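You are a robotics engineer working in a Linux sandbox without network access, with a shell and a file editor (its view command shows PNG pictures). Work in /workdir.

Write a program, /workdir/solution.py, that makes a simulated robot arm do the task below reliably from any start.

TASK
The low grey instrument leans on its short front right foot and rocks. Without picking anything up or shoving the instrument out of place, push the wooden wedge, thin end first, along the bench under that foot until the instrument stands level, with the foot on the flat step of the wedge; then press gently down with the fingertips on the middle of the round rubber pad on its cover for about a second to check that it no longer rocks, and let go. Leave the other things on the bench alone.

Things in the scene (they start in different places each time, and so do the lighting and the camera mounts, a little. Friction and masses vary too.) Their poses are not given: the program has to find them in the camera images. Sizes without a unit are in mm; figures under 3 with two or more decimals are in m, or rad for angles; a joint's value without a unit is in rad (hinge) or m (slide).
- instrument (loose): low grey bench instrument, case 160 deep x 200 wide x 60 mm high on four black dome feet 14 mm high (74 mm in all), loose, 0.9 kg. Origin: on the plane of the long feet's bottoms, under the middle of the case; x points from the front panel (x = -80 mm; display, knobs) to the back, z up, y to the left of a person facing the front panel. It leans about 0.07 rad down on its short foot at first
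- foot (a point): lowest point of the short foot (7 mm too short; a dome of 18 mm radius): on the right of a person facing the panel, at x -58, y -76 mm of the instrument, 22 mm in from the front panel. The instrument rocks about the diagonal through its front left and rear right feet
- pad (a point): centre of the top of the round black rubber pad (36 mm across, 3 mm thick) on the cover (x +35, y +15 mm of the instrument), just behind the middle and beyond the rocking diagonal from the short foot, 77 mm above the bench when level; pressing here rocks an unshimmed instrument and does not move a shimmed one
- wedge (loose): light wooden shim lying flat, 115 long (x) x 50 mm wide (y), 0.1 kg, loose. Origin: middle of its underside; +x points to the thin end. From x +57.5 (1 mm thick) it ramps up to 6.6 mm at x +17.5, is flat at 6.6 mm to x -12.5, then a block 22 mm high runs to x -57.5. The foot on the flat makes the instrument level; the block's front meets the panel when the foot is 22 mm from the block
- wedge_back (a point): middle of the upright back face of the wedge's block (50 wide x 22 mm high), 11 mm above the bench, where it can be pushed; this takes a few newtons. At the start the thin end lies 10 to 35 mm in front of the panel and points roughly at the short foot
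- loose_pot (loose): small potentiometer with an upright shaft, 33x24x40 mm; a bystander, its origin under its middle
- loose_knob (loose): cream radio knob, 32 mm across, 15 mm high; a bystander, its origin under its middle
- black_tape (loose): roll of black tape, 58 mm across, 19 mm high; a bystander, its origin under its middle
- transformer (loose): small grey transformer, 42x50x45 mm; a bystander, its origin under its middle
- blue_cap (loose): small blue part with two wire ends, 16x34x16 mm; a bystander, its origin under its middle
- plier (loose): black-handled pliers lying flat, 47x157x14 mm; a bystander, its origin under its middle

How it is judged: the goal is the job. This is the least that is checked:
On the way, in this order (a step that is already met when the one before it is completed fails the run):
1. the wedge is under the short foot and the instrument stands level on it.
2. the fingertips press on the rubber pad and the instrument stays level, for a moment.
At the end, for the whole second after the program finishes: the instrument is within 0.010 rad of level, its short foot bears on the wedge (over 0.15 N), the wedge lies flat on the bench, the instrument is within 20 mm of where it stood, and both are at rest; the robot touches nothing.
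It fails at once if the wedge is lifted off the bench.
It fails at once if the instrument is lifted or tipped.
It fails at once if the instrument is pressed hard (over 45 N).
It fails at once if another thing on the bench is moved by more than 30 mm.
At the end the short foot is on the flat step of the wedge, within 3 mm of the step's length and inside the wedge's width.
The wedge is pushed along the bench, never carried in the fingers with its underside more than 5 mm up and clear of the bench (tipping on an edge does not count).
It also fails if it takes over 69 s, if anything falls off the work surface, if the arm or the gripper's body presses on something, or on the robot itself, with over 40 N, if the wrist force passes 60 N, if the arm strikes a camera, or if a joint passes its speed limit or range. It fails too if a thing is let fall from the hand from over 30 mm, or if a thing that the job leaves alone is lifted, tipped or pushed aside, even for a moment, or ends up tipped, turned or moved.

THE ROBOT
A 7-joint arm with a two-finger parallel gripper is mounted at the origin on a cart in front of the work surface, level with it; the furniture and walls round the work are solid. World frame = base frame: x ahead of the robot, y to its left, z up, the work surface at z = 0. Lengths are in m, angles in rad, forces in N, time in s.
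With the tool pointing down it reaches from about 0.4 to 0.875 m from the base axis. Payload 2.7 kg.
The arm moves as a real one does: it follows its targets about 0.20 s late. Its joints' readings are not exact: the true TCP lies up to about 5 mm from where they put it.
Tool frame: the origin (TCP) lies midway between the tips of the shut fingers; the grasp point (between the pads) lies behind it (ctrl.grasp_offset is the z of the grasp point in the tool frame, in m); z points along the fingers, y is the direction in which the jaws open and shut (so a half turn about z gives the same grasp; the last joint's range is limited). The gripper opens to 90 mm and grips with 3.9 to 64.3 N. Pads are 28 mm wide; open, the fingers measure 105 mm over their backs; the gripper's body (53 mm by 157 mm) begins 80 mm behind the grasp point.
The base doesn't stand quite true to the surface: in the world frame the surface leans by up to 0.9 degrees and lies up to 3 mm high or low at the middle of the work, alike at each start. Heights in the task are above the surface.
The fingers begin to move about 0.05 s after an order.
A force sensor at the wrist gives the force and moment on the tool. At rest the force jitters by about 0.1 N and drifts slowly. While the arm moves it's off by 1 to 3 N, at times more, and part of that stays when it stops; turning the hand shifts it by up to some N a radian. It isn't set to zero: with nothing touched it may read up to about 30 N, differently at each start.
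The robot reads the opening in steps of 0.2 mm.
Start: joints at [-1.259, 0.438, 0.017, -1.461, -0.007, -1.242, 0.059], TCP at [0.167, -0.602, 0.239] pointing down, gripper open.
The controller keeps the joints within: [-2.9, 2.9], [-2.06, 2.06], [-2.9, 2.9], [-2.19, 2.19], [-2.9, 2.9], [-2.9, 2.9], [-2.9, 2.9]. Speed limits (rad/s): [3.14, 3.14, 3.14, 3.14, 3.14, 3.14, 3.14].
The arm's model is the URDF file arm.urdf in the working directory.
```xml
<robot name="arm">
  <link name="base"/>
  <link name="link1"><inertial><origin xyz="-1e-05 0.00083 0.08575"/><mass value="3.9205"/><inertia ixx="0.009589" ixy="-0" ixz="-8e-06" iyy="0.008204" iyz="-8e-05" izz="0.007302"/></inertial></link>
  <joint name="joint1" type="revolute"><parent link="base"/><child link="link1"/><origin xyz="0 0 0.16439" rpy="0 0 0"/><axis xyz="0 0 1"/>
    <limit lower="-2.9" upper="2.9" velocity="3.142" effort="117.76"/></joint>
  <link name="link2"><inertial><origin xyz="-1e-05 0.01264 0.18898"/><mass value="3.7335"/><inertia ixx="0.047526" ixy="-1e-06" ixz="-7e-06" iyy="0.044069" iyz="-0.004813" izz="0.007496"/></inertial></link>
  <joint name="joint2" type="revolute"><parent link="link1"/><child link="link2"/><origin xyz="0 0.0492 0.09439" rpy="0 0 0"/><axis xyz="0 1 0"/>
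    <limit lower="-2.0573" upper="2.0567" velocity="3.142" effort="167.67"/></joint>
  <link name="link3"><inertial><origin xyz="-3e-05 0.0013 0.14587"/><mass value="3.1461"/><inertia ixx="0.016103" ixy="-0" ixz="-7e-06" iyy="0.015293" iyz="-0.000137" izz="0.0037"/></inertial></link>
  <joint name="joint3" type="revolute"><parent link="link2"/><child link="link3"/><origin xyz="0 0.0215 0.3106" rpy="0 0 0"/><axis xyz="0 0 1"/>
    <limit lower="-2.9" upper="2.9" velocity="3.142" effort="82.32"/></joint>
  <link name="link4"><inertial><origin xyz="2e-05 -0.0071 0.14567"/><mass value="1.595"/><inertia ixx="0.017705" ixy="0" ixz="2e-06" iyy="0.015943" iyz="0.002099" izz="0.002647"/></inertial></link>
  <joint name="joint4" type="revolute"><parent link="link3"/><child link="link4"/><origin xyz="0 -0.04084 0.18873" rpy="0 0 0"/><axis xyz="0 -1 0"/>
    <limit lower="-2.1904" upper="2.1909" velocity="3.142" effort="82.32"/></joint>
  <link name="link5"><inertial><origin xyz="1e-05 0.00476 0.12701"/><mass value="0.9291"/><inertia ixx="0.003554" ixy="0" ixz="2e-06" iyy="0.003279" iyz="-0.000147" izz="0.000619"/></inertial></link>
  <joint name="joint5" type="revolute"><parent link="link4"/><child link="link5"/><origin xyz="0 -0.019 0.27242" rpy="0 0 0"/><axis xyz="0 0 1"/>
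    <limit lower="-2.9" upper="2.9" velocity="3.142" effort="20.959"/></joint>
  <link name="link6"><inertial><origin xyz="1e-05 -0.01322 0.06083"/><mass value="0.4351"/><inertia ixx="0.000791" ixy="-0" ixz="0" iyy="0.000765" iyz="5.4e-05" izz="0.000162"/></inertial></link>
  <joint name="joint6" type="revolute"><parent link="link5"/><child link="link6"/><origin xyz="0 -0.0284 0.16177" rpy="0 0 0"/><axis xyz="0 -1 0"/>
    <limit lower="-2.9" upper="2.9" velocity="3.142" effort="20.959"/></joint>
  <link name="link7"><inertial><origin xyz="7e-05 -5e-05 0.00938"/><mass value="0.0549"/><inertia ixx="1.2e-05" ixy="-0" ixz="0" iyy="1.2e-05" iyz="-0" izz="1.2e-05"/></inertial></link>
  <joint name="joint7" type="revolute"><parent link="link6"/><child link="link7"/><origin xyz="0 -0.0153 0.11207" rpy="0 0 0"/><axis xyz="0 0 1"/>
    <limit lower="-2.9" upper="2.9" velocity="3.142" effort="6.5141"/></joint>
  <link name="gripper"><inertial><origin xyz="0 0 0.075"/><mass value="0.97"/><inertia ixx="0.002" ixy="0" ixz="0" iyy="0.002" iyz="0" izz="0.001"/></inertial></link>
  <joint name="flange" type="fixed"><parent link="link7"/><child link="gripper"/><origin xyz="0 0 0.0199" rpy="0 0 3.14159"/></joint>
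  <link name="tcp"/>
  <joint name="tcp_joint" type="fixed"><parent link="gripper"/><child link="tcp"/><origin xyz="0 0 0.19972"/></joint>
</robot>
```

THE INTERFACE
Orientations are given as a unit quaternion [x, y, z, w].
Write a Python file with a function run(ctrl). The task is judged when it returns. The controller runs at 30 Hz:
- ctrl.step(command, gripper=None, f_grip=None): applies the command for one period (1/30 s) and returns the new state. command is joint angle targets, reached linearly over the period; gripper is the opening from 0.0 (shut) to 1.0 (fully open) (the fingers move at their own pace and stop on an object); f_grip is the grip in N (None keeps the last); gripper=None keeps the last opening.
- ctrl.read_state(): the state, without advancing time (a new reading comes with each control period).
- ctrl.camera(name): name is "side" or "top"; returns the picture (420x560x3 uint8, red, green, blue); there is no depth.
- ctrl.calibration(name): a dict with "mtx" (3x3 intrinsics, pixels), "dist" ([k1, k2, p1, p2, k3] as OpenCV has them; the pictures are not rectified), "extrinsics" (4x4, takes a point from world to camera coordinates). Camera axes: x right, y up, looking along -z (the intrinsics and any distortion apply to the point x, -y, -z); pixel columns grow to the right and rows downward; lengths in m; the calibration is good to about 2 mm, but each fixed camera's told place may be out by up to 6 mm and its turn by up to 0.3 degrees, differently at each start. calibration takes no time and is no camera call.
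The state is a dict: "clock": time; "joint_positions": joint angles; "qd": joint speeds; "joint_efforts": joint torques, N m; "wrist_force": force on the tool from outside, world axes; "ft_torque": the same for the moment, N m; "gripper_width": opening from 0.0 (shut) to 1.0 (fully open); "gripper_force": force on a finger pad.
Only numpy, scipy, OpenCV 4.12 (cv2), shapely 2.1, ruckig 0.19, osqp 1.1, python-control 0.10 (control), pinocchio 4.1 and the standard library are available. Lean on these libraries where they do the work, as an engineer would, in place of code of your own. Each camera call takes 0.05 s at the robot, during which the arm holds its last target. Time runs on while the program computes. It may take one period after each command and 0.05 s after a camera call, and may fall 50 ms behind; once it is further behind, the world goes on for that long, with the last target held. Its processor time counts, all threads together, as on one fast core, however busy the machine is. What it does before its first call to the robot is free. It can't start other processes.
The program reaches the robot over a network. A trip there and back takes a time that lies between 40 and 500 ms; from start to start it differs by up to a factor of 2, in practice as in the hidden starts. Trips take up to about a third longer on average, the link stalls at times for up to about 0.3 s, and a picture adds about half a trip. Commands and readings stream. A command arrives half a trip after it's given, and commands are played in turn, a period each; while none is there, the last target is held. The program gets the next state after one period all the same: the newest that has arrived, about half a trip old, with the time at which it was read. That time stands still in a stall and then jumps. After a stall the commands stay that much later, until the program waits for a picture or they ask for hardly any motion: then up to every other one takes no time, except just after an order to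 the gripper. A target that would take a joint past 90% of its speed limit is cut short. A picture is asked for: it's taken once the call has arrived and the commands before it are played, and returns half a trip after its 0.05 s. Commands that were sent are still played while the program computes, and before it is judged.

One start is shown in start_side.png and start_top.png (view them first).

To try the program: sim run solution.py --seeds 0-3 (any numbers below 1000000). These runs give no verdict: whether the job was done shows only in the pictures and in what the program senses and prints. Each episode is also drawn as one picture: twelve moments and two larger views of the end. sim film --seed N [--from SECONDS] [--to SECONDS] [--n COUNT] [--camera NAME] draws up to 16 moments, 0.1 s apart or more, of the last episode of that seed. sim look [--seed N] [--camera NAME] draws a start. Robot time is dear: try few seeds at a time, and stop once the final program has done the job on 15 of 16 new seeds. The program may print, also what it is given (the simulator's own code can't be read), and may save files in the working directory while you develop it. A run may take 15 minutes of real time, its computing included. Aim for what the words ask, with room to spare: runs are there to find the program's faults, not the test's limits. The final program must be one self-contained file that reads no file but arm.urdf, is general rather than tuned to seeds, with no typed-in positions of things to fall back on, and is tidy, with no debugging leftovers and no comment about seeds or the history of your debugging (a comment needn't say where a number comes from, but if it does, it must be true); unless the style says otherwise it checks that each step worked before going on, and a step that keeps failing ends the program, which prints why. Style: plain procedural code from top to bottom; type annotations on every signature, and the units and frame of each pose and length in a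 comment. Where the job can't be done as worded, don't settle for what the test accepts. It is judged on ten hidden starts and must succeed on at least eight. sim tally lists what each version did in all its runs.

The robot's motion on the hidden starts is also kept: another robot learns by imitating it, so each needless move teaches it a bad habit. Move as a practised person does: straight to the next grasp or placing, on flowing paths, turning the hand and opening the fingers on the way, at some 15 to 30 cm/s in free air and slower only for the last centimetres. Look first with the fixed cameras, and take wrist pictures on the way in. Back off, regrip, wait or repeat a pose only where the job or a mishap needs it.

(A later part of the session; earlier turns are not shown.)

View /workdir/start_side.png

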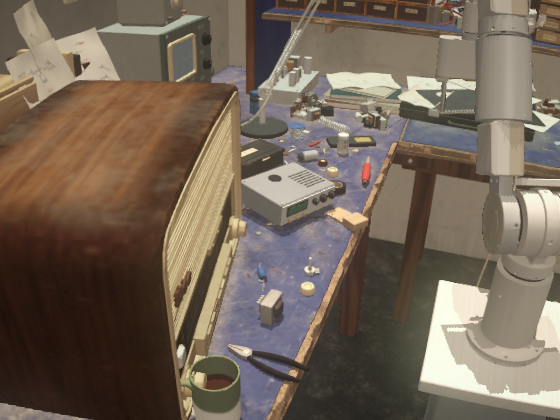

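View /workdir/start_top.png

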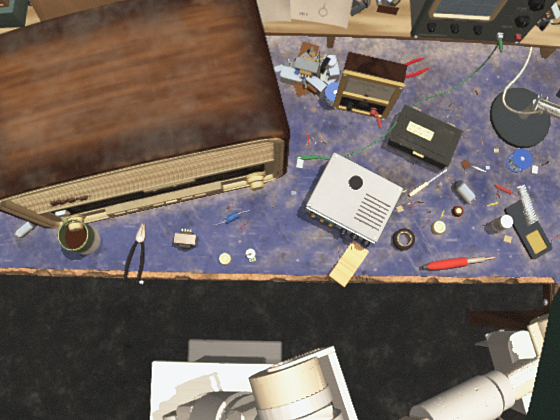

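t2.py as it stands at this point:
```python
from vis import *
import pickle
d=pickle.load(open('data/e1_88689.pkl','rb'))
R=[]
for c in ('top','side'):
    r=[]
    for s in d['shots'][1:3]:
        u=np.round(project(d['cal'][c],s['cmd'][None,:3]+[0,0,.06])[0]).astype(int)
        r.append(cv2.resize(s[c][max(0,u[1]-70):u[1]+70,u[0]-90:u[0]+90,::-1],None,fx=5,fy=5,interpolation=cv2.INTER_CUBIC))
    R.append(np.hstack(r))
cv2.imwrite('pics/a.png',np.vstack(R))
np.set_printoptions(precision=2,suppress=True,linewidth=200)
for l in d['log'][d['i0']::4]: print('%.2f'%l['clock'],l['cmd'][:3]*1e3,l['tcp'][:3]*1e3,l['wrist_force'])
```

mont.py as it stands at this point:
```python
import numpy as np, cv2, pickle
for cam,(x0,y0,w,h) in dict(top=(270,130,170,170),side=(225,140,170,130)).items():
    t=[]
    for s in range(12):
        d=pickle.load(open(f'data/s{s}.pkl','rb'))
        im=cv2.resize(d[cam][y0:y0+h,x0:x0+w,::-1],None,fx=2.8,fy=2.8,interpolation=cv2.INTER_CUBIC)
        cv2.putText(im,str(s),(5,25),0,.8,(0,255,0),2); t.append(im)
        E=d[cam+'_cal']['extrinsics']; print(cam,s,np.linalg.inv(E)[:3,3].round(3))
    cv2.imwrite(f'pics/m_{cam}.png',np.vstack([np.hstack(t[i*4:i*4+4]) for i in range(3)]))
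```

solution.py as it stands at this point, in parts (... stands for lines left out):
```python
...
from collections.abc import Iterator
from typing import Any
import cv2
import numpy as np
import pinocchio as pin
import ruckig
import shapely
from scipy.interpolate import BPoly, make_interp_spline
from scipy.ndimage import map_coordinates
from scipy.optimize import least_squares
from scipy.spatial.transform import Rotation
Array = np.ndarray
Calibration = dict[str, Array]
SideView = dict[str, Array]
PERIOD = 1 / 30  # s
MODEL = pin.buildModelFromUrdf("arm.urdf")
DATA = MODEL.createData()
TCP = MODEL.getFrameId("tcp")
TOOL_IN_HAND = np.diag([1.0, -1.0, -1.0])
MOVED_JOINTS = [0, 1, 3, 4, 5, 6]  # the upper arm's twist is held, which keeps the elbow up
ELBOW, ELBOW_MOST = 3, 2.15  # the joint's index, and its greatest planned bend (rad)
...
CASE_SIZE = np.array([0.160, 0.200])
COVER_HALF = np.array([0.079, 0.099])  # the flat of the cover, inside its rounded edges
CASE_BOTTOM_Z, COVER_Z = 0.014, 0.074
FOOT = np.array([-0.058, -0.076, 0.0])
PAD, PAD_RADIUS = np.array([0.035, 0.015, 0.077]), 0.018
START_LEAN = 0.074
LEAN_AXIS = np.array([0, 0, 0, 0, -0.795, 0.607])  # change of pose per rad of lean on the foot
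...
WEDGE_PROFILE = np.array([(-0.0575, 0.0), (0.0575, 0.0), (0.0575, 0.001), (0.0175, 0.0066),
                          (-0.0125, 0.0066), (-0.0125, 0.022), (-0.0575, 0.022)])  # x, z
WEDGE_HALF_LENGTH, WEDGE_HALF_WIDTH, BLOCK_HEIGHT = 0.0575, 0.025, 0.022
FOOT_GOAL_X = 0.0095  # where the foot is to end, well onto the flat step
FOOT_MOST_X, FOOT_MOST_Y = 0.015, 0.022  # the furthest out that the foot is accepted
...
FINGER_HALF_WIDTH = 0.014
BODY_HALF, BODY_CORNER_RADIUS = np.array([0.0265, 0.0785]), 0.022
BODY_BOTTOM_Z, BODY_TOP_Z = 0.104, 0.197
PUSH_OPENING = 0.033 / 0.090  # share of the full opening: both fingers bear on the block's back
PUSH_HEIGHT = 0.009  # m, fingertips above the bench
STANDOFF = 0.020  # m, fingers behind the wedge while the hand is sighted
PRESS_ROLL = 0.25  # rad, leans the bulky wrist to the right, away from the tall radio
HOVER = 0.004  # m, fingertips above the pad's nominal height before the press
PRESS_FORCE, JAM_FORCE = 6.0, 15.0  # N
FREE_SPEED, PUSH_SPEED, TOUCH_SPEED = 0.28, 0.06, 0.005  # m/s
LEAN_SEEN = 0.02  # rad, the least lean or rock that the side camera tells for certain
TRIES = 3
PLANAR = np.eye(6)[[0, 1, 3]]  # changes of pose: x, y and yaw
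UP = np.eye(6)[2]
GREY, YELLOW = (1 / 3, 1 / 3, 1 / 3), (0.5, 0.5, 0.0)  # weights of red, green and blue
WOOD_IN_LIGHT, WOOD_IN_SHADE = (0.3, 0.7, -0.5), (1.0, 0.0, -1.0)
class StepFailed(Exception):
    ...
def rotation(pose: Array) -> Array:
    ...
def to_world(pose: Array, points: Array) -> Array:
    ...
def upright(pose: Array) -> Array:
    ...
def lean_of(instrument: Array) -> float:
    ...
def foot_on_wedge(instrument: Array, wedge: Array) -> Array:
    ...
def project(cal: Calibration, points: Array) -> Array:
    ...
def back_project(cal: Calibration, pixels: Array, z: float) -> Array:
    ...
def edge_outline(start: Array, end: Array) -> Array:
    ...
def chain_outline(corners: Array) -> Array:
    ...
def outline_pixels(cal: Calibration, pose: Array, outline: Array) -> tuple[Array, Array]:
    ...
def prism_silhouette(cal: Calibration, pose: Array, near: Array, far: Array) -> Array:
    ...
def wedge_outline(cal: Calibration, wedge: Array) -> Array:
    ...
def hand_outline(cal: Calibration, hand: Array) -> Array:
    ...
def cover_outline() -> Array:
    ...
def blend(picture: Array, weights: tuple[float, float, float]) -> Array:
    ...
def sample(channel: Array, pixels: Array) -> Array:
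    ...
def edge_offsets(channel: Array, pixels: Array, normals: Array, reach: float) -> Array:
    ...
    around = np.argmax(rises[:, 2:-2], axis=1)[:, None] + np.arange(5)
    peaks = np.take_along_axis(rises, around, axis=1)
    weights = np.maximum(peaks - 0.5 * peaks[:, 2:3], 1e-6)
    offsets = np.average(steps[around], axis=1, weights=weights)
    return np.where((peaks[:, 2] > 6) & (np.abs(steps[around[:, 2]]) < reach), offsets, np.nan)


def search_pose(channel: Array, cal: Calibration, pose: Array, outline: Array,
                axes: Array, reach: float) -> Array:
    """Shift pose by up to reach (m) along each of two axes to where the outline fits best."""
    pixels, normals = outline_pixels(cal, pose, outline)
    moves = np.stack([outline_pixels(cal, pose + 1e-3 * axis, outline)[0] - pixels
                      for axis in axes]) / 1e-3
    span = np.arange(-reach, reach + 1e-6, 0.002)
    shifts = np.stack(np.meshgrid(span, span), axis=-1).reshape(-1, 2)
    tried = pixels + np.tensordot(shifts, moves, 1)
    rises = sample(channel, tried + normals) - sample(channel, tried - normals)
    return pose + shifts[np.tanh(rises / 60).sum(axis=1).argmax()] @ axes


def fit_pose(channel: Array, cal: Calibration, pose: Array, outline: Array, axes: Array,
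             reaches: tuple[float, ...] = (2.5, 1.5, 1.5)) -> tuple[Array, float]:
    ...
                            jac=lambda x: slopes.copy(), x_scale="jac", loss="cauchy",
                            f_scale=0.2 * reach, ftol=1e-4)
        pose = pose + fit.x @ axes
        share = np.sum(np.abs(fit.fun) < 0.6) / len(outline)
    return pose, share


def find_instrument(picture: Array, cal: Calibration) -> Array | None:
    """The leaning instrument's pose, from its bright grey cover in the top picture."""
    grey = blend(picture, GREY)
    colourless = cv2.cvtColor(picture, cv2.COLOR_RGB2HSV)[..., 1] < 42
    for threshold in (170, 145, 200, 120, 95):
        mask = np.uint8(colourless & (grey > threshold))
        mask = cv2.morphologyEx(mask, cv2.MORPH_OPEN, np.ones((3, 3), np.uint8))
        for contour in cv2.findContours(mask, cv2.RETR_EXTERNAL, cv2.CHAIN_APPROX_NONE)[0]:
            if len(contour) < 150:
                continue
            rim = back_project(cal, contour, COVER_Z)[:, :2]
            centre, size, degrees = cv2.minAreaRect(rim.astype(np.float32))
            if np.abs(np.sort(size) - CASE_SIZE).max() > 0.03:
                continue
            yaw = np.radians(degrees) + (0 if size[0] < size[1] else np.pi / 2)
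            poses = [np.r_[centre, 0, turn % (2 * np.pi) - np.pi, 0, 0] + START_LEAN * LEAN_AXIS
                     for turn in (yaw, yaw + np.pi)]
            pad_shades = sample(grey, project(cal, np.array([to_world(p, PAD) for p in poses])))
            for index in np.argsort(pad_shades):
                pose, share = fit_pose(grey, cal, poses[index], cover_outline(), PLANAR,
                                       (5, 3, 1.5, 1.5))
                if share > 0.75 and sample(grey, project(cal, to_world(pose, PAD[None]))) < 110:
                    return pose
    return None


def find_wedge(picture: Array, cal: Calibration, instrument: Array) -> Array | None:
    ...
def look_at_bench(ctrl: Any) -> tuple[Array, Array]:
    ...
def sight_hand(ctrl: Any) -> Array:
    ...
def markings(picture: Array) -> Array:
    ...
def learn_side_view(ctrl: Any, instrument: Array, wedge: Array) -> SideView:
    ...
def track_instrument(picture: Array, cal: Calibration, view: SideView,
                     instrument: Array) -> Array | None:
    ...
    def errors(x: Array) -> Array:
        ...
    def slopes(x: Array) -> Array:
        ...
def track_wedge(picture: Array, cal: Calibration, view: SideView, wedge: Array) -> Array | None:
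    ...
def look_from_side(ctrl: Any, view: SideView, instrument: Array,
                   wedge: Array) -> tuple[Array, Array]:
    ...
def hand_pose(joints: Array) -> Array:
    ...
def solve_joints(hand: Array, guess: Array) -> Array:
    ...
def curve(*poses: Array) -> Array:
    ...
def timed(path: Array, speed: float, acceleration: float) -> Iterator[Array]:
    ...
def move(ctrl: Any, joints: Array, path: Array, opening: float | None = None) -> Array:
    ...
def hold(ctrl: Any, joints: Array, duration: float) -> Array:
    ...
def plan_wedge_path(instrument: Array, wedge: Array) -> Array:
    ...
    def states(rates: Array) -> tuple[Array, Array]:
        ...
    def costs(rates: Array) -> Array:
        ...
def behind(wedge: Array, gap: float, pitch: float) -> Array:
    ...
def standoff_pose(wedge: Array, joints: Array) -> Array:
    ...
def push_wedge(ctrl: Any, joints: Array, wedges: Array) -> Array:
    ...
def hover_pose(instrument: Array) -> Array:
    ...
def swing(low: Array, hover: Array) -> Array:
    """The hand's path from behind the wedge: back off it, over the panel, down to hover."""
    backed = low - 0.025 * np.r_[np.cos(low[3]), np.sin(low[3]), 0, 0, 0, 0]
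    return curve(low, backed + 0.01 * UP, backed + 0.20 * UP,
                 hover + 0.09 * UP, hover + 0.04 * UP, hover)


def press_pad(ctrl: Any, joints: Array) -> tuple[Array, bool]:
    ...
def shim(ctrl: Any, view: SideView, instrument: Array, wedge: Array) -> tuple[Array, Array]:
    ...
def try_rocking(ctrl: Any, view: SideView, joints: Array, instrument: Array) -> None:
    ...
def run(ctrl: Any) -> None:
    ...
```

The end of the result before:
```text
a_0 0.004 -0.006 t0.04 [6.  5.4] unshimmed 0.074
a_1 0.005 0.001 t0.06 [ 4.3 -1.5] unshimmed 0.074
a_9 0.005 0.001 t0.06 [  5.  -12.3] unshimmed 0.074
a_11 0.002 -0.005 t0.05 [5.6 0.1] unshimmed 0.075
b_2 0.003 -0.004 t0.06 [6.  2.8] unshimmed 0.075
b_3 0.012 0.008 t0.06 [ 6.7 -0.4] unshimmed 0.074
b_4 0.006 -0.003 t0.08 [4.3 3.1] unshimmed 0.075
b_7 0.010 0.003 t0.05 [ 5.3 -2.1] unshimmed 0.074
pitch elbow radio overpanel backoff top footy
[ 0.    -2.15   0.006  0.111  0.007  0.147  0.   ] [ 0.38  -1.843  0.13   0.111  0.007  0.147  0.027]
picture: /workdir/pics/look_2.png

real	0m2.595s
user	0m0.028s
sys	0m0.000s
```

```bash
cd /workdir; mkdir -p looks; for s in $(seq 100 179); do p=$(sim look --seed $s --camera top | sed 's/picture: //'); mv $p looks/$s.png; done
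cat > t6.py <<'E'
from solution import *
import pickle,glob
np.set_printoptions(precision=1,suppress=True,linewidth=220)
cal=pickle.load(open('data/s10.pkl','rb'))['top_cal']; R=[]
import solution
_f=solution.fit_pose; last=[]
def f(*a,**k):
    r=_f(*a,**k); last.append(r[1]); return r
solution.fit_pose=f
for n in range(100,180):
    im=cv2.imread(f'looks/{n}.png')[...,::-1].copy(); last.clear()
    I=find_instrument(im,cal); W=None if I is None else find_wedge(im,cal,I)
    if W is None: print(n,'FAIL',I,last); continue
    P=plan_wedge_path(I,W); F=np.array([foot_on_wedge(I,p) for p in P])*1e3
    R.append([n,last[-2]*100,last[-1]*100,len(last),I[3]*57.3,*((W[:3]-I[:3])@rotation(upright(I)))[:2]*1e3,(W[3]-I[3])*57.3,*F[0],np.interp(63,F[::-1,0],F[::-1,1]),F[-1,1],np.hypot(*W[:2])*1e3,hover_pose(I)[1]*1e3])
R=np.array(R); print(R.min(0)); print(R.max(0)); print(R[np.argsort(-np.abs(R[:,10]))[:8]]); print(R[np.argsort(R[:,1])[:4]]); print(R[np.argsort(R[:,2])[:4]]);print(R[np.argsort(-R[:,-1])[:3]]);print(R[np.argsort(R[:,-2])[:3]])
E
python t6.py
```

```text
104 FAIL None [np.float64(0.2938775510204082), np.float64(0.5224489795918368), np.float64(0.4448979591836735), np.float64(0.1306122448979592), np.float64(0.673469387755102), np.float64(0.5877551020408164), np.float64(0.1346938775510204), np.float64(0.09795918367346938)]
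108 FAIL None [np.float64(0.6979591836734694), np.float64(0.5959183673469388), np.float64(0.6775510204081633), np.float64(0.5959183673469388), np.float64(0.7020408163265306), np.float64(0.5959183673469388), np.float64(0.16326530612244897), np.float64(0.1469387755102041)]
111 FAIL None [np.float64(0.7061224489795919), np.float64(0.5142857142857142), np.float64(0.7061224489795919), np.float64(0.5142857142857142)]
121 FAIL None [np.float64(0.6448979591836734), np.float64(0.636734693877551), np.float64(0.6408163265306123), np.float64(0.636734693877551), np.float64(0.11836734693877551), np.float64(0.11020408163265306)]
123 FAIL None [np.float64(0.746938775510204), np.float64(0.6285714285714286), np.float64(0.746938775510204), np.float64(0.6408163265306123), np.float64(0.1469387755102041), np.float64(0.4), np.float64(0.746938775510204), np.float64(0.636734693877551)]
126 FAIL None [np.float64(0.6938775510204082), np.float64(0.6489795918367347), np.float64(0.6938775510204082), np.float64(0.6448979591836734), np.float64(0.6938775510204082), np.float64(0.6448979591836734), np.float64(0.1306122448979592), np.float64(0.08979591836734693), np.float64(0.1836734693877551), np.float64(0.09387755102040816), np.float64(0.08163265306122448), np.float64(0.20408163265306123)]
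127 FAIL None [np.float64(0.7142857142857143), np.float64(0.6448979591836734), np.float64(0.710204081632653), np.float64(0.6408163265306123), np.float64(0.7142857142857143), np.float64(0.6408163265306123), np.float64(0.1346938775510204), np.float64(0.11428571428571428), np.float64(0.2897959183673469), np.float64(0.10612244897959183), np.float64(0.1510204081632653), np.float64(0.10204081632653061)]
128 FAIL None [np.float64(0.7346938775510204), np.float64(0.5959183673469388), np.float64(0.7346938775510204), np.float64(0.5959183673469388), np.float64(0.7346938775510204), np.float64(0.6), np.float64(0.13877551020408163), np.float64(0.09387755102040816)]
129 FAIL None [np.float64(0.13877551020408163), np.float64(0.11428571428571428), np.float64(0.710204081632653), np.float64(0.689795918367347), np.float64(0.20816326530612245), np.float64(0.16326530612244897), np.float64(0.710204081632653), np.float64(0.689795918367347), np.float64(0.710204081632653), np.float64(0.673469387755102), np.float64(0.15918367346938775), np.float64(0.07346938775510205)]
134 FAIL None [np.float64(0.6653061224489796), np.float64(0.6204081632653061), np.float64(0.6612244897959184), np.float64(0.6204081632653061)]
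137 FAIL None [np.float64(0.746938775510204), np.float64(0.6285714285714286), np.float64(0.7387755102040816), np.float64(0.6285714285714286), np.float64(0.746938775510204), np.float64(0.6326530612244898), np.float64(0.13877551020408163), np.float64(0.11836734693877551)]
140 FAIL None [np.float64(0.6979591836734694), np.float64(0.5959183673469388), np.float64(0.6979591836734694), np.float64(0.5959183673469388)]
151 FAIL None [np.float64(0.7387755102040816), np.float64(0.5714285714285714), np.float64(0.7346938775510204), np.float64(0.5714285714285714)]
152 FAIL None [np.float64(0.7387755102040816), np.float64(0.6775510204081633), np.float64(0.7428571428571429), np.float64(0.6612244897959184), np.float64(0.7387755102040816), np.float64(0.6653061224489796)]
155 FAIL None [np.float64(0.7142857142857143), np.float64(0.6122448979591837), np.float64(0.7142857142857143), np.float64(0.6122448979591837), np.float64(0.18775510204081633), np.float64(0.15918367346938775)]
164 FAIL None [np.float64(0.7346938775510204), np.float64(0.5673469387755102), np.float64(0.726530612244898), np.float64(0.5673469387755102), np.float64(0.726530612244898), np.float64(0.5673469387755102), np.float64(0.11836734693877551), np.float64(0.10204081632653061), np.float64(0.12244897959183673), np.float64(0.2612244897959184)]
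168 FAIL None [np.float64(0.746938775510204), np.float64(0.636734693877551), np.float64(0.746938775510204), np.float64(0.636734693877551), np.float64(0.16326530612244897), np.float64(0.13877551020408163)]
169 FAIL None [np.float64(0.6693877551020408), np.float64(0.6040816326530613), np.float64(0.6816326530612244), np.float64(0.6040816326530613), np.float64(0.15510204081632653), np.float64(0.0653061224489796)]
170 FAIL None [np.float64(0.7183673469387755), np.float64(0.6244897959183674), np.float64(0.7183673469387755), np.float64(0.6244897959183674), np.float64(0.7183673469387755), np.float64(0.6204081632653061)]
171 FAIL None [np.float64(0.689795918367347), np.float64(0.5877551020408164), np.float64(0.6857142857142857), np.float64(0.5877551020408164), np.float64(0.6816326530612244), np.float64(0.5918367346938775), np.float64(0.10204081632653061), np.float64(0.17142857142857143), np.float64(0.1836734693877551), np.float64(0.17551020408163265)]
175 FAIL None [np.float64(0.746938775510204), np.float64(0.6163265306122448), np.float64(0.746938775510204), np.float64(0.6163265306122448), np.float64(0.746938775510204), np.float64(0.6163265306122448), np.float64(0.12653061224489795), np.float64(0.12653061224489795), np.float64(0.13877551020408163), np.float64(0.10204081632653061)]
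[ 100.    75.1   73.8    2.   -46.5 -174.6  -94.   -14.4   85.6  -41.   -15.9   -7.8  455.9 -382.7]
[ 179.    99.2   99.4    6.   -14.  -145.8  -55.9   15.5  114.7   31.7   16.1    8.   613.6 -282. ]
[[ 139.    98.8   93.8    2.   -46.3 -147.8  -93.2   -7.8   86.7   29.2   16.1    8.   485.2 -347. ]
 [ 119.    97.6   85.1    2.   -35.2 -161.5  -57.4   12.8   96.8  -41.   -15.9   -7.8  498.5 -350.6]
 [ 106.    76.7   87.7    2.   -32.3 -151.   -92.7   -8.6   89.5   30.4   15.3    7.6  553.2 -352.7]
 [ 160.    97.6   94.6    2.   -24.8 -156.3  -83.6  -14.4   93.3   31.7   13.8    6.6  520.4 -328. ]
 [ 158.    98.4   87.8    2.   -29.  -156.1  -90.   -10.2   94.1   31.2   13.4    6.6  532.  -341.9]
 [ 132.    93.5   92.4    4.   -19.1 -151.3  -71.9   13.8   89.6  -26.2  -12.8   -6.   513.6 -292.8]
 [ 100.    96.3   83.8    2.   -46.5 -146.3  -71.9   11.8   85.6  -22.1  -12.4   -5.9  520.  -321.4]
 [ 176.    93.1   90.2    2.   -16.7 -150.7  -83.1   -9.6   90.2   22.4   10.8    5.2  613.6 -366.4]]
[[ 122.    75.1   87.1    2.   -38.9 -153.6  -78.6  -12.9   92.7   23.9   10.4    4.9  551.7 -349.9]
 [ 163.    75.5   94.4    2.   -17.6 -169.1  -76.5  -12.9  108.2   25.4    6.7    3.   572.5 -366.8]
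 [ 106.    76.7   87.7    2.   -32.3 -151.   -92.7   -8.6   89.5   30.4   15.3    7.6  553.2 -352.7]
 [ 109.    76.7   78.7    6.   -36.6 -161.2  -88.5    0.6  103.3   11.4    3.8    2.   487.7 -324. ]]
[[ 116.    78.4   73.8    2.   -16.4 -164.5  -73.     2.4  106.3   -7.4   -2.2   -1.   487.5 -282. ]
 [ 149.    86.1   75.5    2.   -23.5 -163.1  -89.8   14.6  105.1  -13.2   -3.5   -1.2  512.5 -344.8]
 [ 147.    86.9   75.8    2.   -14.  -174.6  -68.1   15.5  110.3  -38.8   -9.9   -4.6  528.1 -337.5]
 [ 109.    76.7   78.7    6.   -36.6 -161.2  -88.5    0.6  103.3   11.4    3.8    2.   487.7 -324. ]]
[[ 116.    78.4   73.8    2.   -16.4 -164.5  -73.     2.4  106.3   -7.4   -2.2   -1.   487.5 -282. ]
 [ 172.    93.5   85.8    2.   -37.2 -161.4  -81.3    2.6  103.6    0.5    0.3    0.3  474.8 -289.1]
 [ 118.    97.1   85.5    2.   -22.  -155.7  -77.8   11.7   96.   -18.1   -6.9   -3.1  506.9 -290.7]]
[[ 112.    98.4   87.8    2.   -45.6 -171.6  -76.8   -7.5  112.5   15.6    3.7    1.7  455.9 -338.6]
 [ 167.    96.3   95.5    2.   -43.4 -151.3  -81.4    8.6   93.    -8.6   -3.5   -1.4  466.5 -331.7]
 [ 157.    87.8   98.4    2.   -40.9 -164.3  -59.4    6.1  104.   -27.7   -8.8   -4.4  466.7 -303.6]]
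```

```bash
cd /workdir; python - <<'E'
s=open('solution.py').read()
i=s.index("            pad_shades = "); j=s.index("    return None\n\n\ndef find_wedge")
s=s[:i]+'''            pad_shades = sample(hazy, project(cal, np.array([to_world(p, PAD) for p in poses])))
            pose, share = fit_pose(grey, cal, poses[pad_shades.argmin()], cover_outline(), PLANAR,
                                   (5, 3, 1.5, 1.5))
            if share > 0.5 and sample(hazy, project(cal, to_world(pose, PAD[None])))[0] < 110:
                return pose
'''+s[j:]
s=s.replace('''    colourless = cv2''','''    hazy = cv2.GaussianBlur(grey, (0, 0), 2.5)
    colourless = cv2''')
open('solution.py','w').write(s)
E
cat >> t6.py <<'E'
T=[]
for n in [104,108,111,121,126,129,134,140,169,171,116,149,147,109,119,139]:
    im=cv2.imread(f'looks/{n}.png'); rgb=im[...,::-1].copy(); I=find_instrument(rgb,cal); W=find_wedge(rgb,cal,I)
    u=project(cal,to_world(I,np.array([[-.05,-.02,.03]])))[0].astype(int)-75
    v=cv2.resize(im[u[1]:u[1]+150,u[0]:u[0]+150],None,fx=3,fy=3,interpolation=cv2.INTER_CUBIC)
    for p,o in ((I,cover_outline()),(W,wedge_outline(cal,W))):
        for q in outline_pixels(cal,p,o)[0]: cv2.circle(v,tuple(((q-u+.5)*3).astype(int)),1,(0,0,255),-1)
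    cv2.putText(v,str(n),(5,25),0,.8,(0,255,0),2); T.append(v)
cv2.imwrite('pics/a.png',np.vstack([np.hstack(T[i:i+4]) for i in range(0,len(T),4)]))
E
python t6.py | head -12
cat > t7.py <<'E'
from solution import *
np.set_printoptions(precision=3,suppress=True,linewidth=220)
q=np.array([-1.259, 0.438, 0.017, -1.461, -0.007, -1.242, 0.059])
for I in (np.array([.595,-.271,0,-.23,0,0]),np.array([.64,-.265,0,-.2,0,0])):
  W=np.r_[to_world(I,np.array([-.0675,-.076,0])),I[3],0,0]
  for h in swing(behind(W,0,0),hover_pose(I))[[35,45,52,59]]:
    q=solve_joints(h,q); T=DATA.oMi[6]; print(h,T.translation,T.translation+T.rotation[:,1]*.115,to_world(h,np.array([0,.0785,.2])))
h=np.r_[to_world(I*0+[.595,-.271,0,-.23,0,0],PAD),-.23,0,0]; q=solve_joints(h,q); T=DATA.oMi[6]; print('crash pose',T.translation,T.translation+T.rotation[:,1]*.115)
E
python t7.py
```

View /workdir/pics/a.png

```text
126 FAIL [ 0.6 -0.3  0.  -0.2 -0.1  0. ] [np.float64(0.6938775510204082), np.float64(0.2866666666666667)]
[ 100.    52.2   63.5    2.   -46.5 -178.2  -98.9  -14.4   85.6  -41.   -15.9   -7.8  455.9 -382.7]
[ 179.    99.2   99.4    4.   -14.  -145.8  -55.9   15.5  118.2   33.8   16.1    8.   613.6 -282. ]
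[[ 139.    98.8   93.8    2.   -46.3 -147.8  -93.2   -7.8   86.7   29.2   16.1    8.   485.2 -347. ]
 [ 119.    97.6   85.1    2.   -35.2 -161.5  -57.4   12.8   96.8  -41.   -15.9   -7.8  498.5 -350.6]
 [ 106.    76.7   87.7    2.   -32.3 -151.   -92.7   -8.6   89.5   30.4   15.3    7.6  553.2 -352.7]
 [ 160.    97.6   94.6    2.   -24.8 -156.3  -83.6  -14.4   93.3   31.7   13.8    6.6  520.4 -328. ]
 [ 158.    98.4   87.8    2.   -29.  -156.1  -90.   -10.2   94.1   31.2   13.4    6.6  532.  -341.9]
 [ 100.    96.3   83.8    2.   -46.5 -146.3  -71.9   11.8   85.6  -22.1  -12.4   -5.9  520.  -321.4]
 [ 170.    71.8   86.1    2.   -43.2 -162.5  -93.2   -9.3  100.4   33.8   11.9    5.9  534.9 -347.7]
 [ 176.    93.1   90.2    2.   -16.7 -150.7  -83.1   -9.6   90.2   22.4   10.8    5.2  613.6 -366.4]]
[[ 132.    52.2   93.1    2.   -19.4 -160.1  -72.5   14.    98.2  -28.2  -10.3   -4.8  513.6 -296. ]
[ 0.562 -0.279  0.147 -0.153  0.     0.168] [ 0.562 -0.321  0.476] [ 0.623 -0.225  0.494] [ 0.569 -0.235  0.357]
[ 0.613 -0.268  0.129 -0.125  0.     0.227] [ 0.612 -0.33   0.455] [ 0.672 -0.235  0.479] [ 0.617 -0.237  0.341]
[ 0.63  -0.265  0.106 -0.117  0.     0.247] [ 0.628 -0.333  0.431] [ 0.689 -0.238  0.456] [ 0.633 -0.238  0.319]
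[ 0.632 -0.264  0.081 -0.115  0.     0.25 ] [ 0.631 -0.333  0.406] [ 0.693 -0.24   0.431] [ 0.636 -0.238  0.294]
[ 0.607 -0.274  0.147 -0.133  0.     0.168] [ 0.608 -0.315  0.476] [ 0.664 -0.217  0.494] [ 0.613 -0.23   0.357]
[ 0.658 -0.262  0.129 -0.109  0.     0.227] [ 0.657 -0.323  0.455] [ 0.713 -0.225  0.479] [ 0.661 -0.231  0.341]
[ 0.674 -0.258  0.106 -0.101  0.     0.247] [ 0.674 -0.326  0.431] [ 0.729 -0.228  0.456] [ 0.677 -0.231  0.319]
[ 0.677 -0.257  0.081 -0.1    0.     0.25 ] [ 0.677 -0.326  0.406] [ 0.733 -0.229  0.432] [ 0.68  -0.231  0.294]
crash pose [ 0.638 -0.25   0.409] [ 0.676 -0.141  0.409]
Traceback (most recent call last):
  File "/workdir/t6.py", line 22, in <module>
    for p,o in ((I,cover_outline()),(W,wedge_outline(cal,W))):
                                       ~~~~~~~~~~~~~^^^^^^^
  File "/workdir/solution.py", line 159, in wedge_outline
    return prism_silhouette(cal, wedge, *ends)
  File "/workdir/solution.py", line 147, in prism_silhouette
    seen = project(cal, to_world(pose, corners))
                        ~~~~~~~~^^^^^^^^^^^^^^^
  File "/workdir/solution.py", line 84, in to_world
    return points @ rotation(pose).T + pose[:3]
                    ~~~~~~~~^^^^^^
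  File "/workdir/solution.py", line 79, in rotation
    return Rotation.from_euler("ZYX", pose[3:]).as_matrix()
                                      ~~~~^^^^
TypeError: 'NoneType' object is not subscriptable
```

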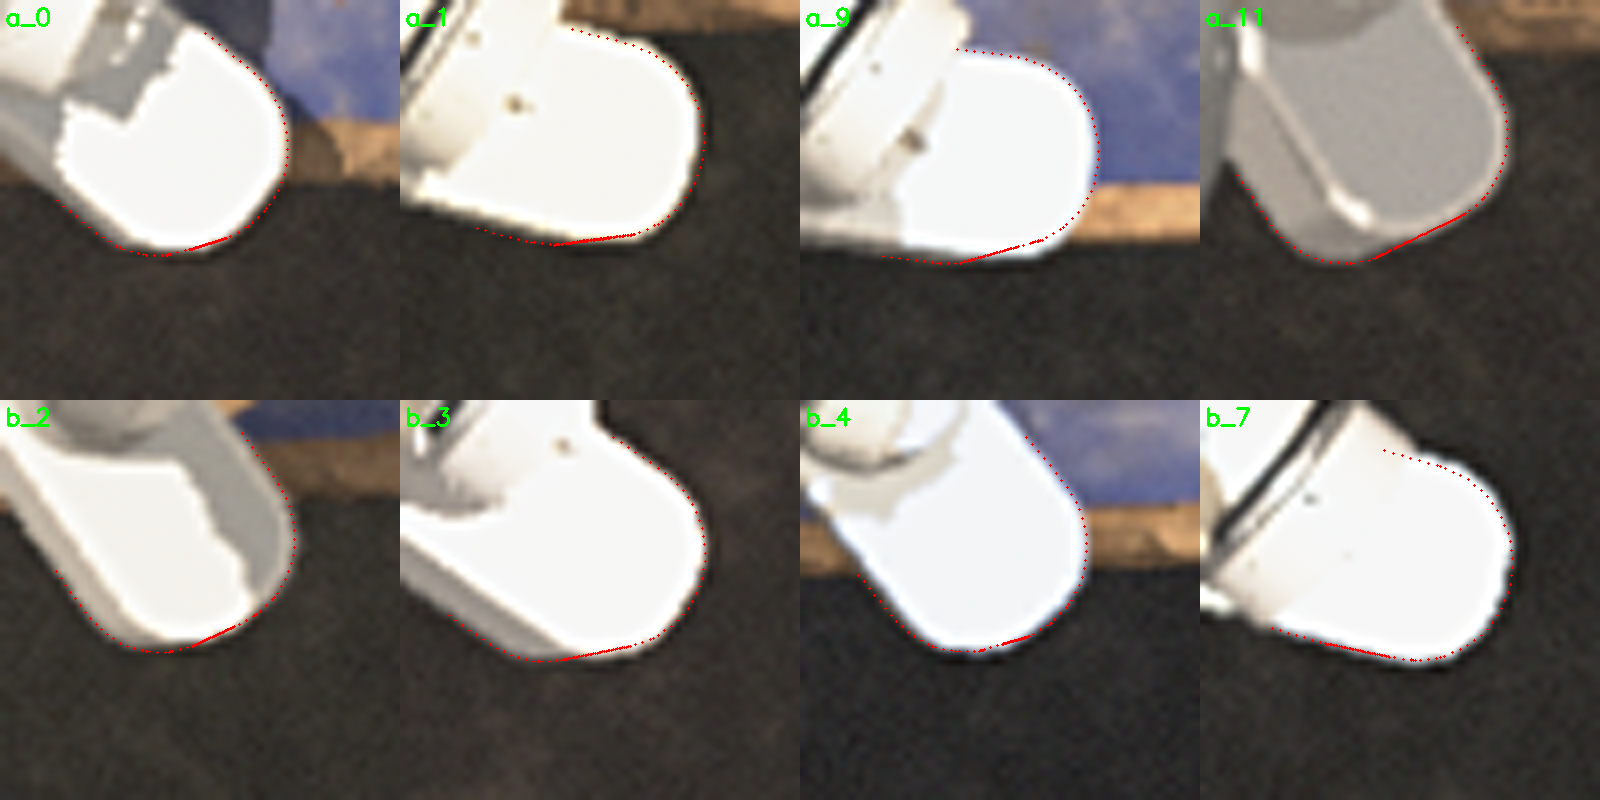

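```bash
cd /workdir; sed -i 's/for p,o in ((I,cover_outline()),(W,wedge_outline(cal,W))):/for p,o in ([(I,cover_outline())]+([] if W is None else [(W,wedge_outline(cal,W))])):/; s/134,140,169/132,140,169/' t6.py; python t6.py | tail -16
```

View /workdir/pics/a.png

```text
 [ 170.    71.8   86.1    2.   -43.2 -162.5  -93.2   -9.3  100.4   33.8   11.9    5.9  534.9 -347.7]
 [ 176.    93.1   90.2    2.   -16.7 -150.7  -83.1   -9.6   90.2   22.4   10.8    5.2  613.6 -366.4]]
[[ 132.    52.2   93.1    2.   -19.4 -160.1  -72.5   14.    98.2  -28.2  -10.3   -4.8  513.6 -296. ]
 [ 121.    64.5   84.     2.   -27.3 -152.8  -63.    -3.    95.3   -8.    -3.6   -2.   527.7 -325.6]
 [ 134.    66.5   80.4    2.   -20.  -169.   -67.8    4.8  109.9  -17.3   -4.5   -2.2  555.9 -345.2]
 [ 169.    66.9   76.6    2.   -23.4 -174.2  -88.3    6.6  116.8   -1.2   -0.     0.3  522.5 -322.5]]
[[ 104.    67.3   63.5    4.   -42.5 -178.2  -88.6   -6.2  118.2   25.6    5.4    2.7  503.5 -356. ]
 [ 155.    71.4   67.8    2.   -27.  -171.   -66.5   11.3  109.   -31.6   -8.3   -4.   485.9 -303.7]
 [ 164.    73.5   70.7    2.   -42.5 -172.   -57.8  -13.6  115.1    9.     1.6    0.3  458.1 -349.5]
 [ 111.    70.6   71.9    2.   -23.3 -160.4  -98.9   13.4  105.    -1.5    0.2    0.7  548.4 -371.9]]
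[[ 116.    78.4   73.8    2.   -16.4 -164.5  -73.     2.4  106.3   -7.4   -2.2   -1.   487.5 -282. ]
 [ 172.    93.5   85.8    2.   -37.2 -161.4  -81.3    2.6  103.6    0.5    0.3    0.3  474.8 -289.1]
 [ 118.    97.1   85.5    2.   -22.  -155.7  -77.8   11.7   96.   -18.1   -6.9   -3.1  506.9 -290.7]]
[[ 112.    98.4   87.8    2.   -45.6 -171.6  -76.8   -7.5  112.5   15.6    3.7    1.7  455.9 -338.6]
 [ 164.    73.5   70.7    2.   -42.5 -172.   -57.8  -13.6  115.1    9.     1.6    0.3  458.1 -349.5]
 [ 167.    96.3   95.5    2.   -43.4 -151.3  -81.4    8.6   93.    -8.6   -3.5   -1.4  466.5 -331.7]]
```

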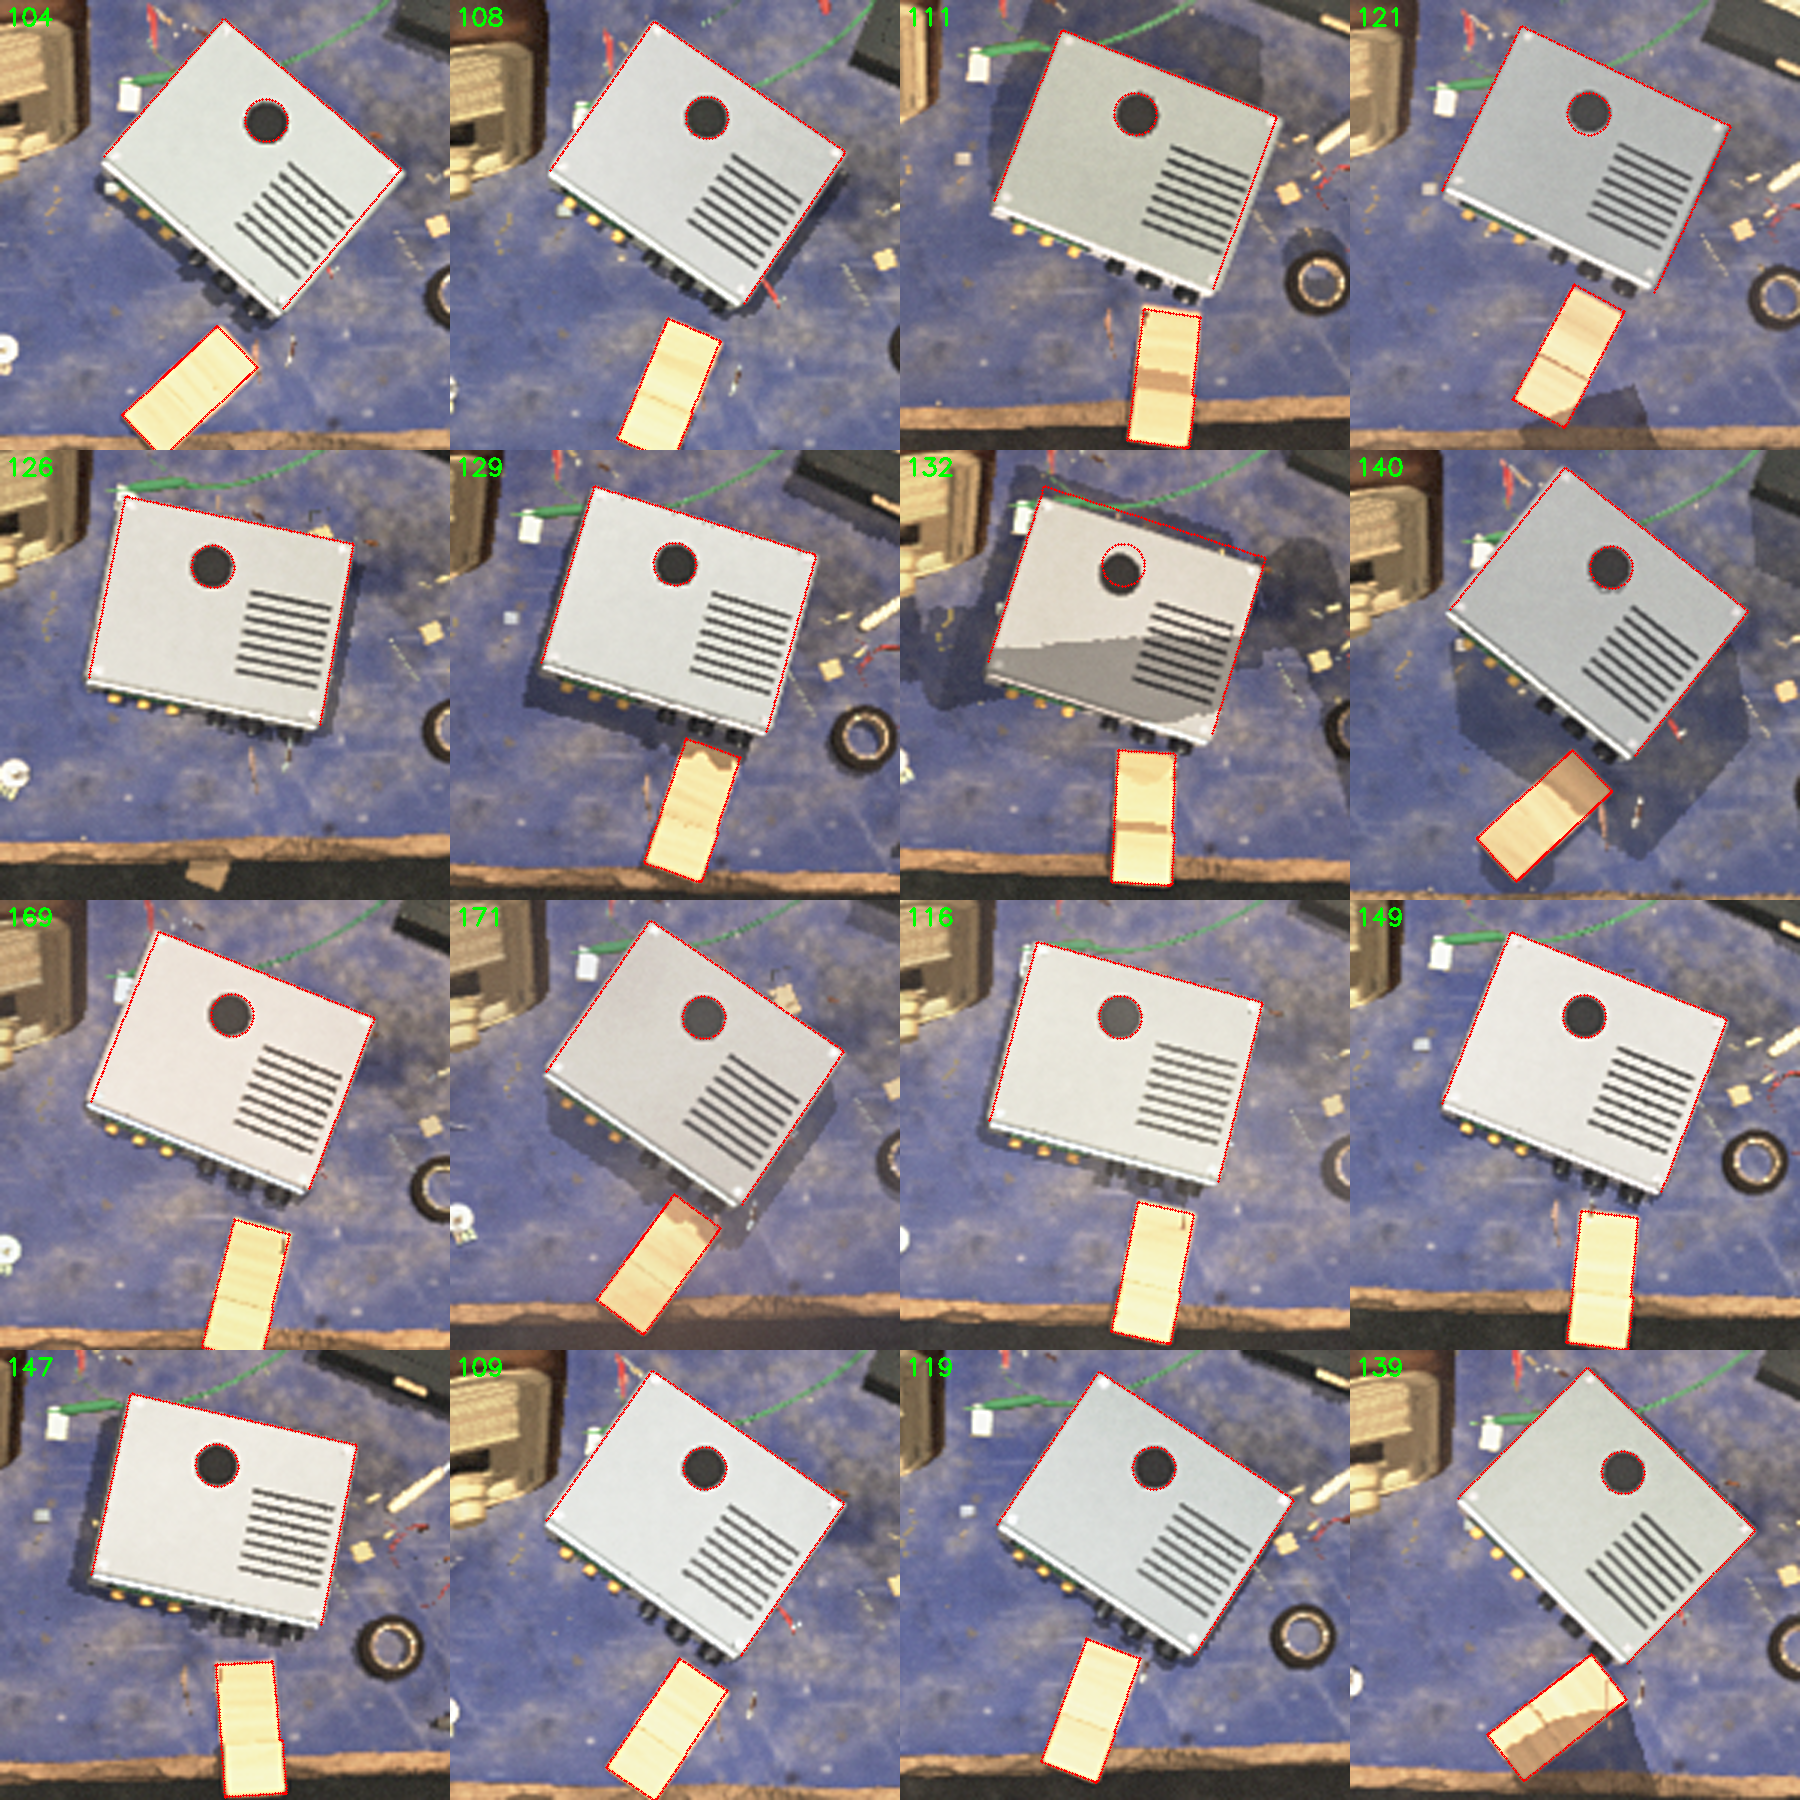

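```bash
cd /workdir; python - <<'E'
s=open('solution.py').read()
i=s.index("def find_instrument"); j=s.index("def find_wedge")
s=s[:i]+'''def find_instrument(picture: Array, cal: Calibration) -> Array | None:
    """The leaning instrument's pose, from a dark disc with the cover's edges round it."""
    grey, outline = blend(picture, GREY), cover_outline()
    radius = cal["mtx"][0, 0] * PAD_RADIUS / (np.linalg.inv(cal["extrinsics"])[2, 3] - PAD[2])
    half = round(1.6 * radius)  # pixels
    disc = np.clip(np.hypot(*np.mgrid[-half:half + 1, -half:half + 1]) - radius, -0.5, 0.5)
    likeness = cv2.matchTemplate(grey, np.float32(disc), cv2.TM_CCOEFF_NORMED)
    for _ in range(4):
        corner = cv2.minMaxLoc(likeness)[3]
        cv2.circle(likeness, corner, half, -1.0, cv2.FILLED)
        pad = back_project(cal, np.array([corner]) + half, PAD[2])[0]
        poses = np.outer(np.arange(-np.pi, np.pi, 0.025), PLANAR[2]) + START_LEAN * LEAN_AXIS
        poses[:, :2] = (pad - Rotation.from_euler("ZYX", poses[:, 3:]).apply(PAD))[:, :2]
        pose = max(poses, key=lambda p: edge_score(grey, *outline_pixels(cal, p, outline[::6])))
        pose, share = fit_pose(grey, cal, pose, outline, PLANAR, (3, 1.5, 1.5))
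        if share > 0.6:
            return pose
    return None


'''+s[j:]
s=s.replace('''def search_pose(''','''def edge_score(channel: Array, pixels: Array, normals: Array) -> Array:
    """How well outline pixels lie on rising edges; leading axes of pixels are alternatives."""
    rises = sample(channel, pixels + normals) - sample(channel, pixels - normals)
    return np.tanh(rises / 60).sum(axis=-1)


def search_pose(''')
s=s.replace('''    tried = pixels + np.tensordot(shifts, moves, 1)
    rises = sample(channel, tried + normals) - sample(channel, tried - normals)
    return pose + shifts[np.tanh(rises / 60).sum(axis=1).argmax()] @ axes
''','''    scores = edge_score(channel, pixels + np.tensordot(shifts, moves, 1), normals)
    return pose + shifts[scores.argmax()] @ axes
''')
s=s.replace('''    return curve(low, backed + 0.01 * UP, backed + 0.20 * UP,
                 hover + 0.09 * UP, hover + 0.04 * UP, hover)''','''    risen = np.r_[backed[:3], hover[3:]] + 0.18 * UP
    return curve(low, backed + 0.01 * UP, risen, hover + 0.08 * UP, hover + 0.04 * UP, hover)''')
open('solution.py','w').write(s)
E
python t6.py | head -24 | sed -n '1,3p;12,19p'; python t5.py
cat > t8.py <<'E'
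from solution import *
import solution,pickle,time
np.set_printoptions(precision=1,suppress=True,linewidth=220)
for s in range(12):
    d=pickle.load(open(f'data/s{s}.pkl','rb')); im,cal=d['top'],d['top_cal']; t=time.process_time(); I=find_instrument(im,cal); t=time.process_time()-t; W=find_wedge(im,cal,I); o=[]
    for ch in (YELLOW,WOOD_IN_LIGHT):
        p,sh=fit_pose(blend(im,ch),cal,W,wedge_outline(cal,W),PLANAR,(3,2,1.5,1.5)); o+=[foot_on_wedge(I,p)*1e3,'%.2f'%sh]
    print(s,'%.2f'%t,I[:2]*1e3,'%.1f'%(I[3]*57.3),'%.2f'%fit_pose(blend(im,GREY),cal,I,cover_outline(),PLANAR,(1.5,))[1],*o)
E
python t8.py
```

```text
126 FAIL [ 0.6 -0.3  0.  -0.2 -0.1  0. ] [np.float64(0.6938775510204082), np.float64(0.29333333333333333)]
[ 100.    64.1   63.5    2.   -46.5 -178.2  -98.9  -14.4   85.6  -41.   -15.9   -7.8  455.9 -382.7]
[ 179.    99.2   99.4    2.   -14.  -145.8  -55.9   15.5  118.2   33.9   16.1    8.   613.6 -281.9]
[[ 121.    64.1   85.3    2.   -27.3 -152.8  -63.1   -3.    95.3   -7.9   -3.6   -2.   527.7 -325.6]
 [ 134.    66.1   80.4    2.   -20.1 -168.9  -67.9    4.8  109.9  -17.3   -4.5   -2.2  555.9 -345.2]
 [ 104.    67.3   63.5    2.   -42.5 -178.2  -88.6   -6.2  118.2   25.5    5.4    2.6  503.5 -356. ]
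 [ 169.    68.2   77.2    2.   -23.4 -174.2  -88.3    6.6  116.8   -1.1   -0.     0.3  522.5 -322.5]]
[[ 104.    67.3   63.5    2.   -42.5 -178.2  -88.6   -6.2  118.2   25.5    5.4    2.6  503.5 -356. ]
 [ 155.    71.8   67.8    2.   -27.  -171.   -66.5   11.3  109.   -31.6   -8.3   -4.   485.9 -303.8]
 [ 164.    73.1   70.7    2.   -42.5 -172.   -57.7  -13.6  115.1    9.     1.6    0.3  458.1 -349.5]
 [ 111.    70.6   71.9    2.   -23.3 -160.4  -98.9   13.4  105.    -1.4    0.2    0.7  548.4 -371.9]]
a_0 0.004 -0.006 t0.05 [6.  5.4] unshimmed 0.074
a_1 0.005 0.001 t0.06 [ 4.3 -1.5] unshimmed 0.074
a_9 0.005 0.001 t0.07 [  4.9 -12.2] unshimmed 0.074
a_11 0.002 -0.005 t0.05 [5.6 0.1] unshimmed 0.075
b_2 0.003 -0.004 t0.05 [6.  2.8] unshimmed 0.075
b_3 0.012 0.009 t0.06 [ 6.8 -0.4] unshimmed 0.074
b_4 0.006 -0.003 t0.07 [4.1 3.3] unshimmed 0.075
b_7 0.010 0.004 t0.05 [ 5.3 -2.1] unshimmed 0.074
pitch elbow radio overpanel backoff top footy
[ 0.    -2.15   0.006  0.103  0.007  0.138  0.   ] [ 0.38  -1.843  0.13   0.103  0.007  0.138  0.027]
0 0.04 [ 612.3 -326.2] -45.5 0.97 [ 89.9 -27.5] 0.97 [ 90.  -27.8] 0.95
1 0.04 [ 595.7 -270.9] -13.5 0.97 [104.1   7.5] 0.92 [104.2   7.2] 0.97
2 0.04 [ 588.1 -322.6] -42.8 0.97 [97.4 13.9] 0.93 [97.5 14.2] 0.91
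3 0.04 [ 571.2 -333.3] -25.7 0.95 [108.8  21.1] 0.88 [109.1  20.3] 0.86
4 0.04 [ 622.5 -306.9] -43.4 0.93 [93.4 20.8] 0.93 [93.6 21. ] 0.94
5 0.04 [ 584.8 -287.7] -40.9 0.84 [92.8 15.5] 0.93 [92.9 15.9] 0.85
6 0.04 [ 603.7 -322.7] -32.9 0.98 [88.  2.] 0.97 [88.4  1.9] 0.97
7 0.04 [ 580.9 -318.3] -17.3 0.98 [108.9   9.3] 0.81 [108.9   9.1] 0.83
8 0.04 [ 586.2 -278.1] -18.9 0.98 [90.4  9.7] 0.92 [90.5  9.7] 0.93
9 0.04 [ 631.6 -323.1] -19.4 0.96 [ 87.6 -36.6] 0.77 [ 87.9 -36.8] 0.80
10 0.04 [ 630.1 -327.4] -41.0 0.95 [99.3 -3.4] 0.92 [99.6 -3.8] 0.90
11 0.04 [ 565.9 -309.7] -44.9 0.92 [109.7   5. ] 0.95 [109.9   5.3] 0.96
```

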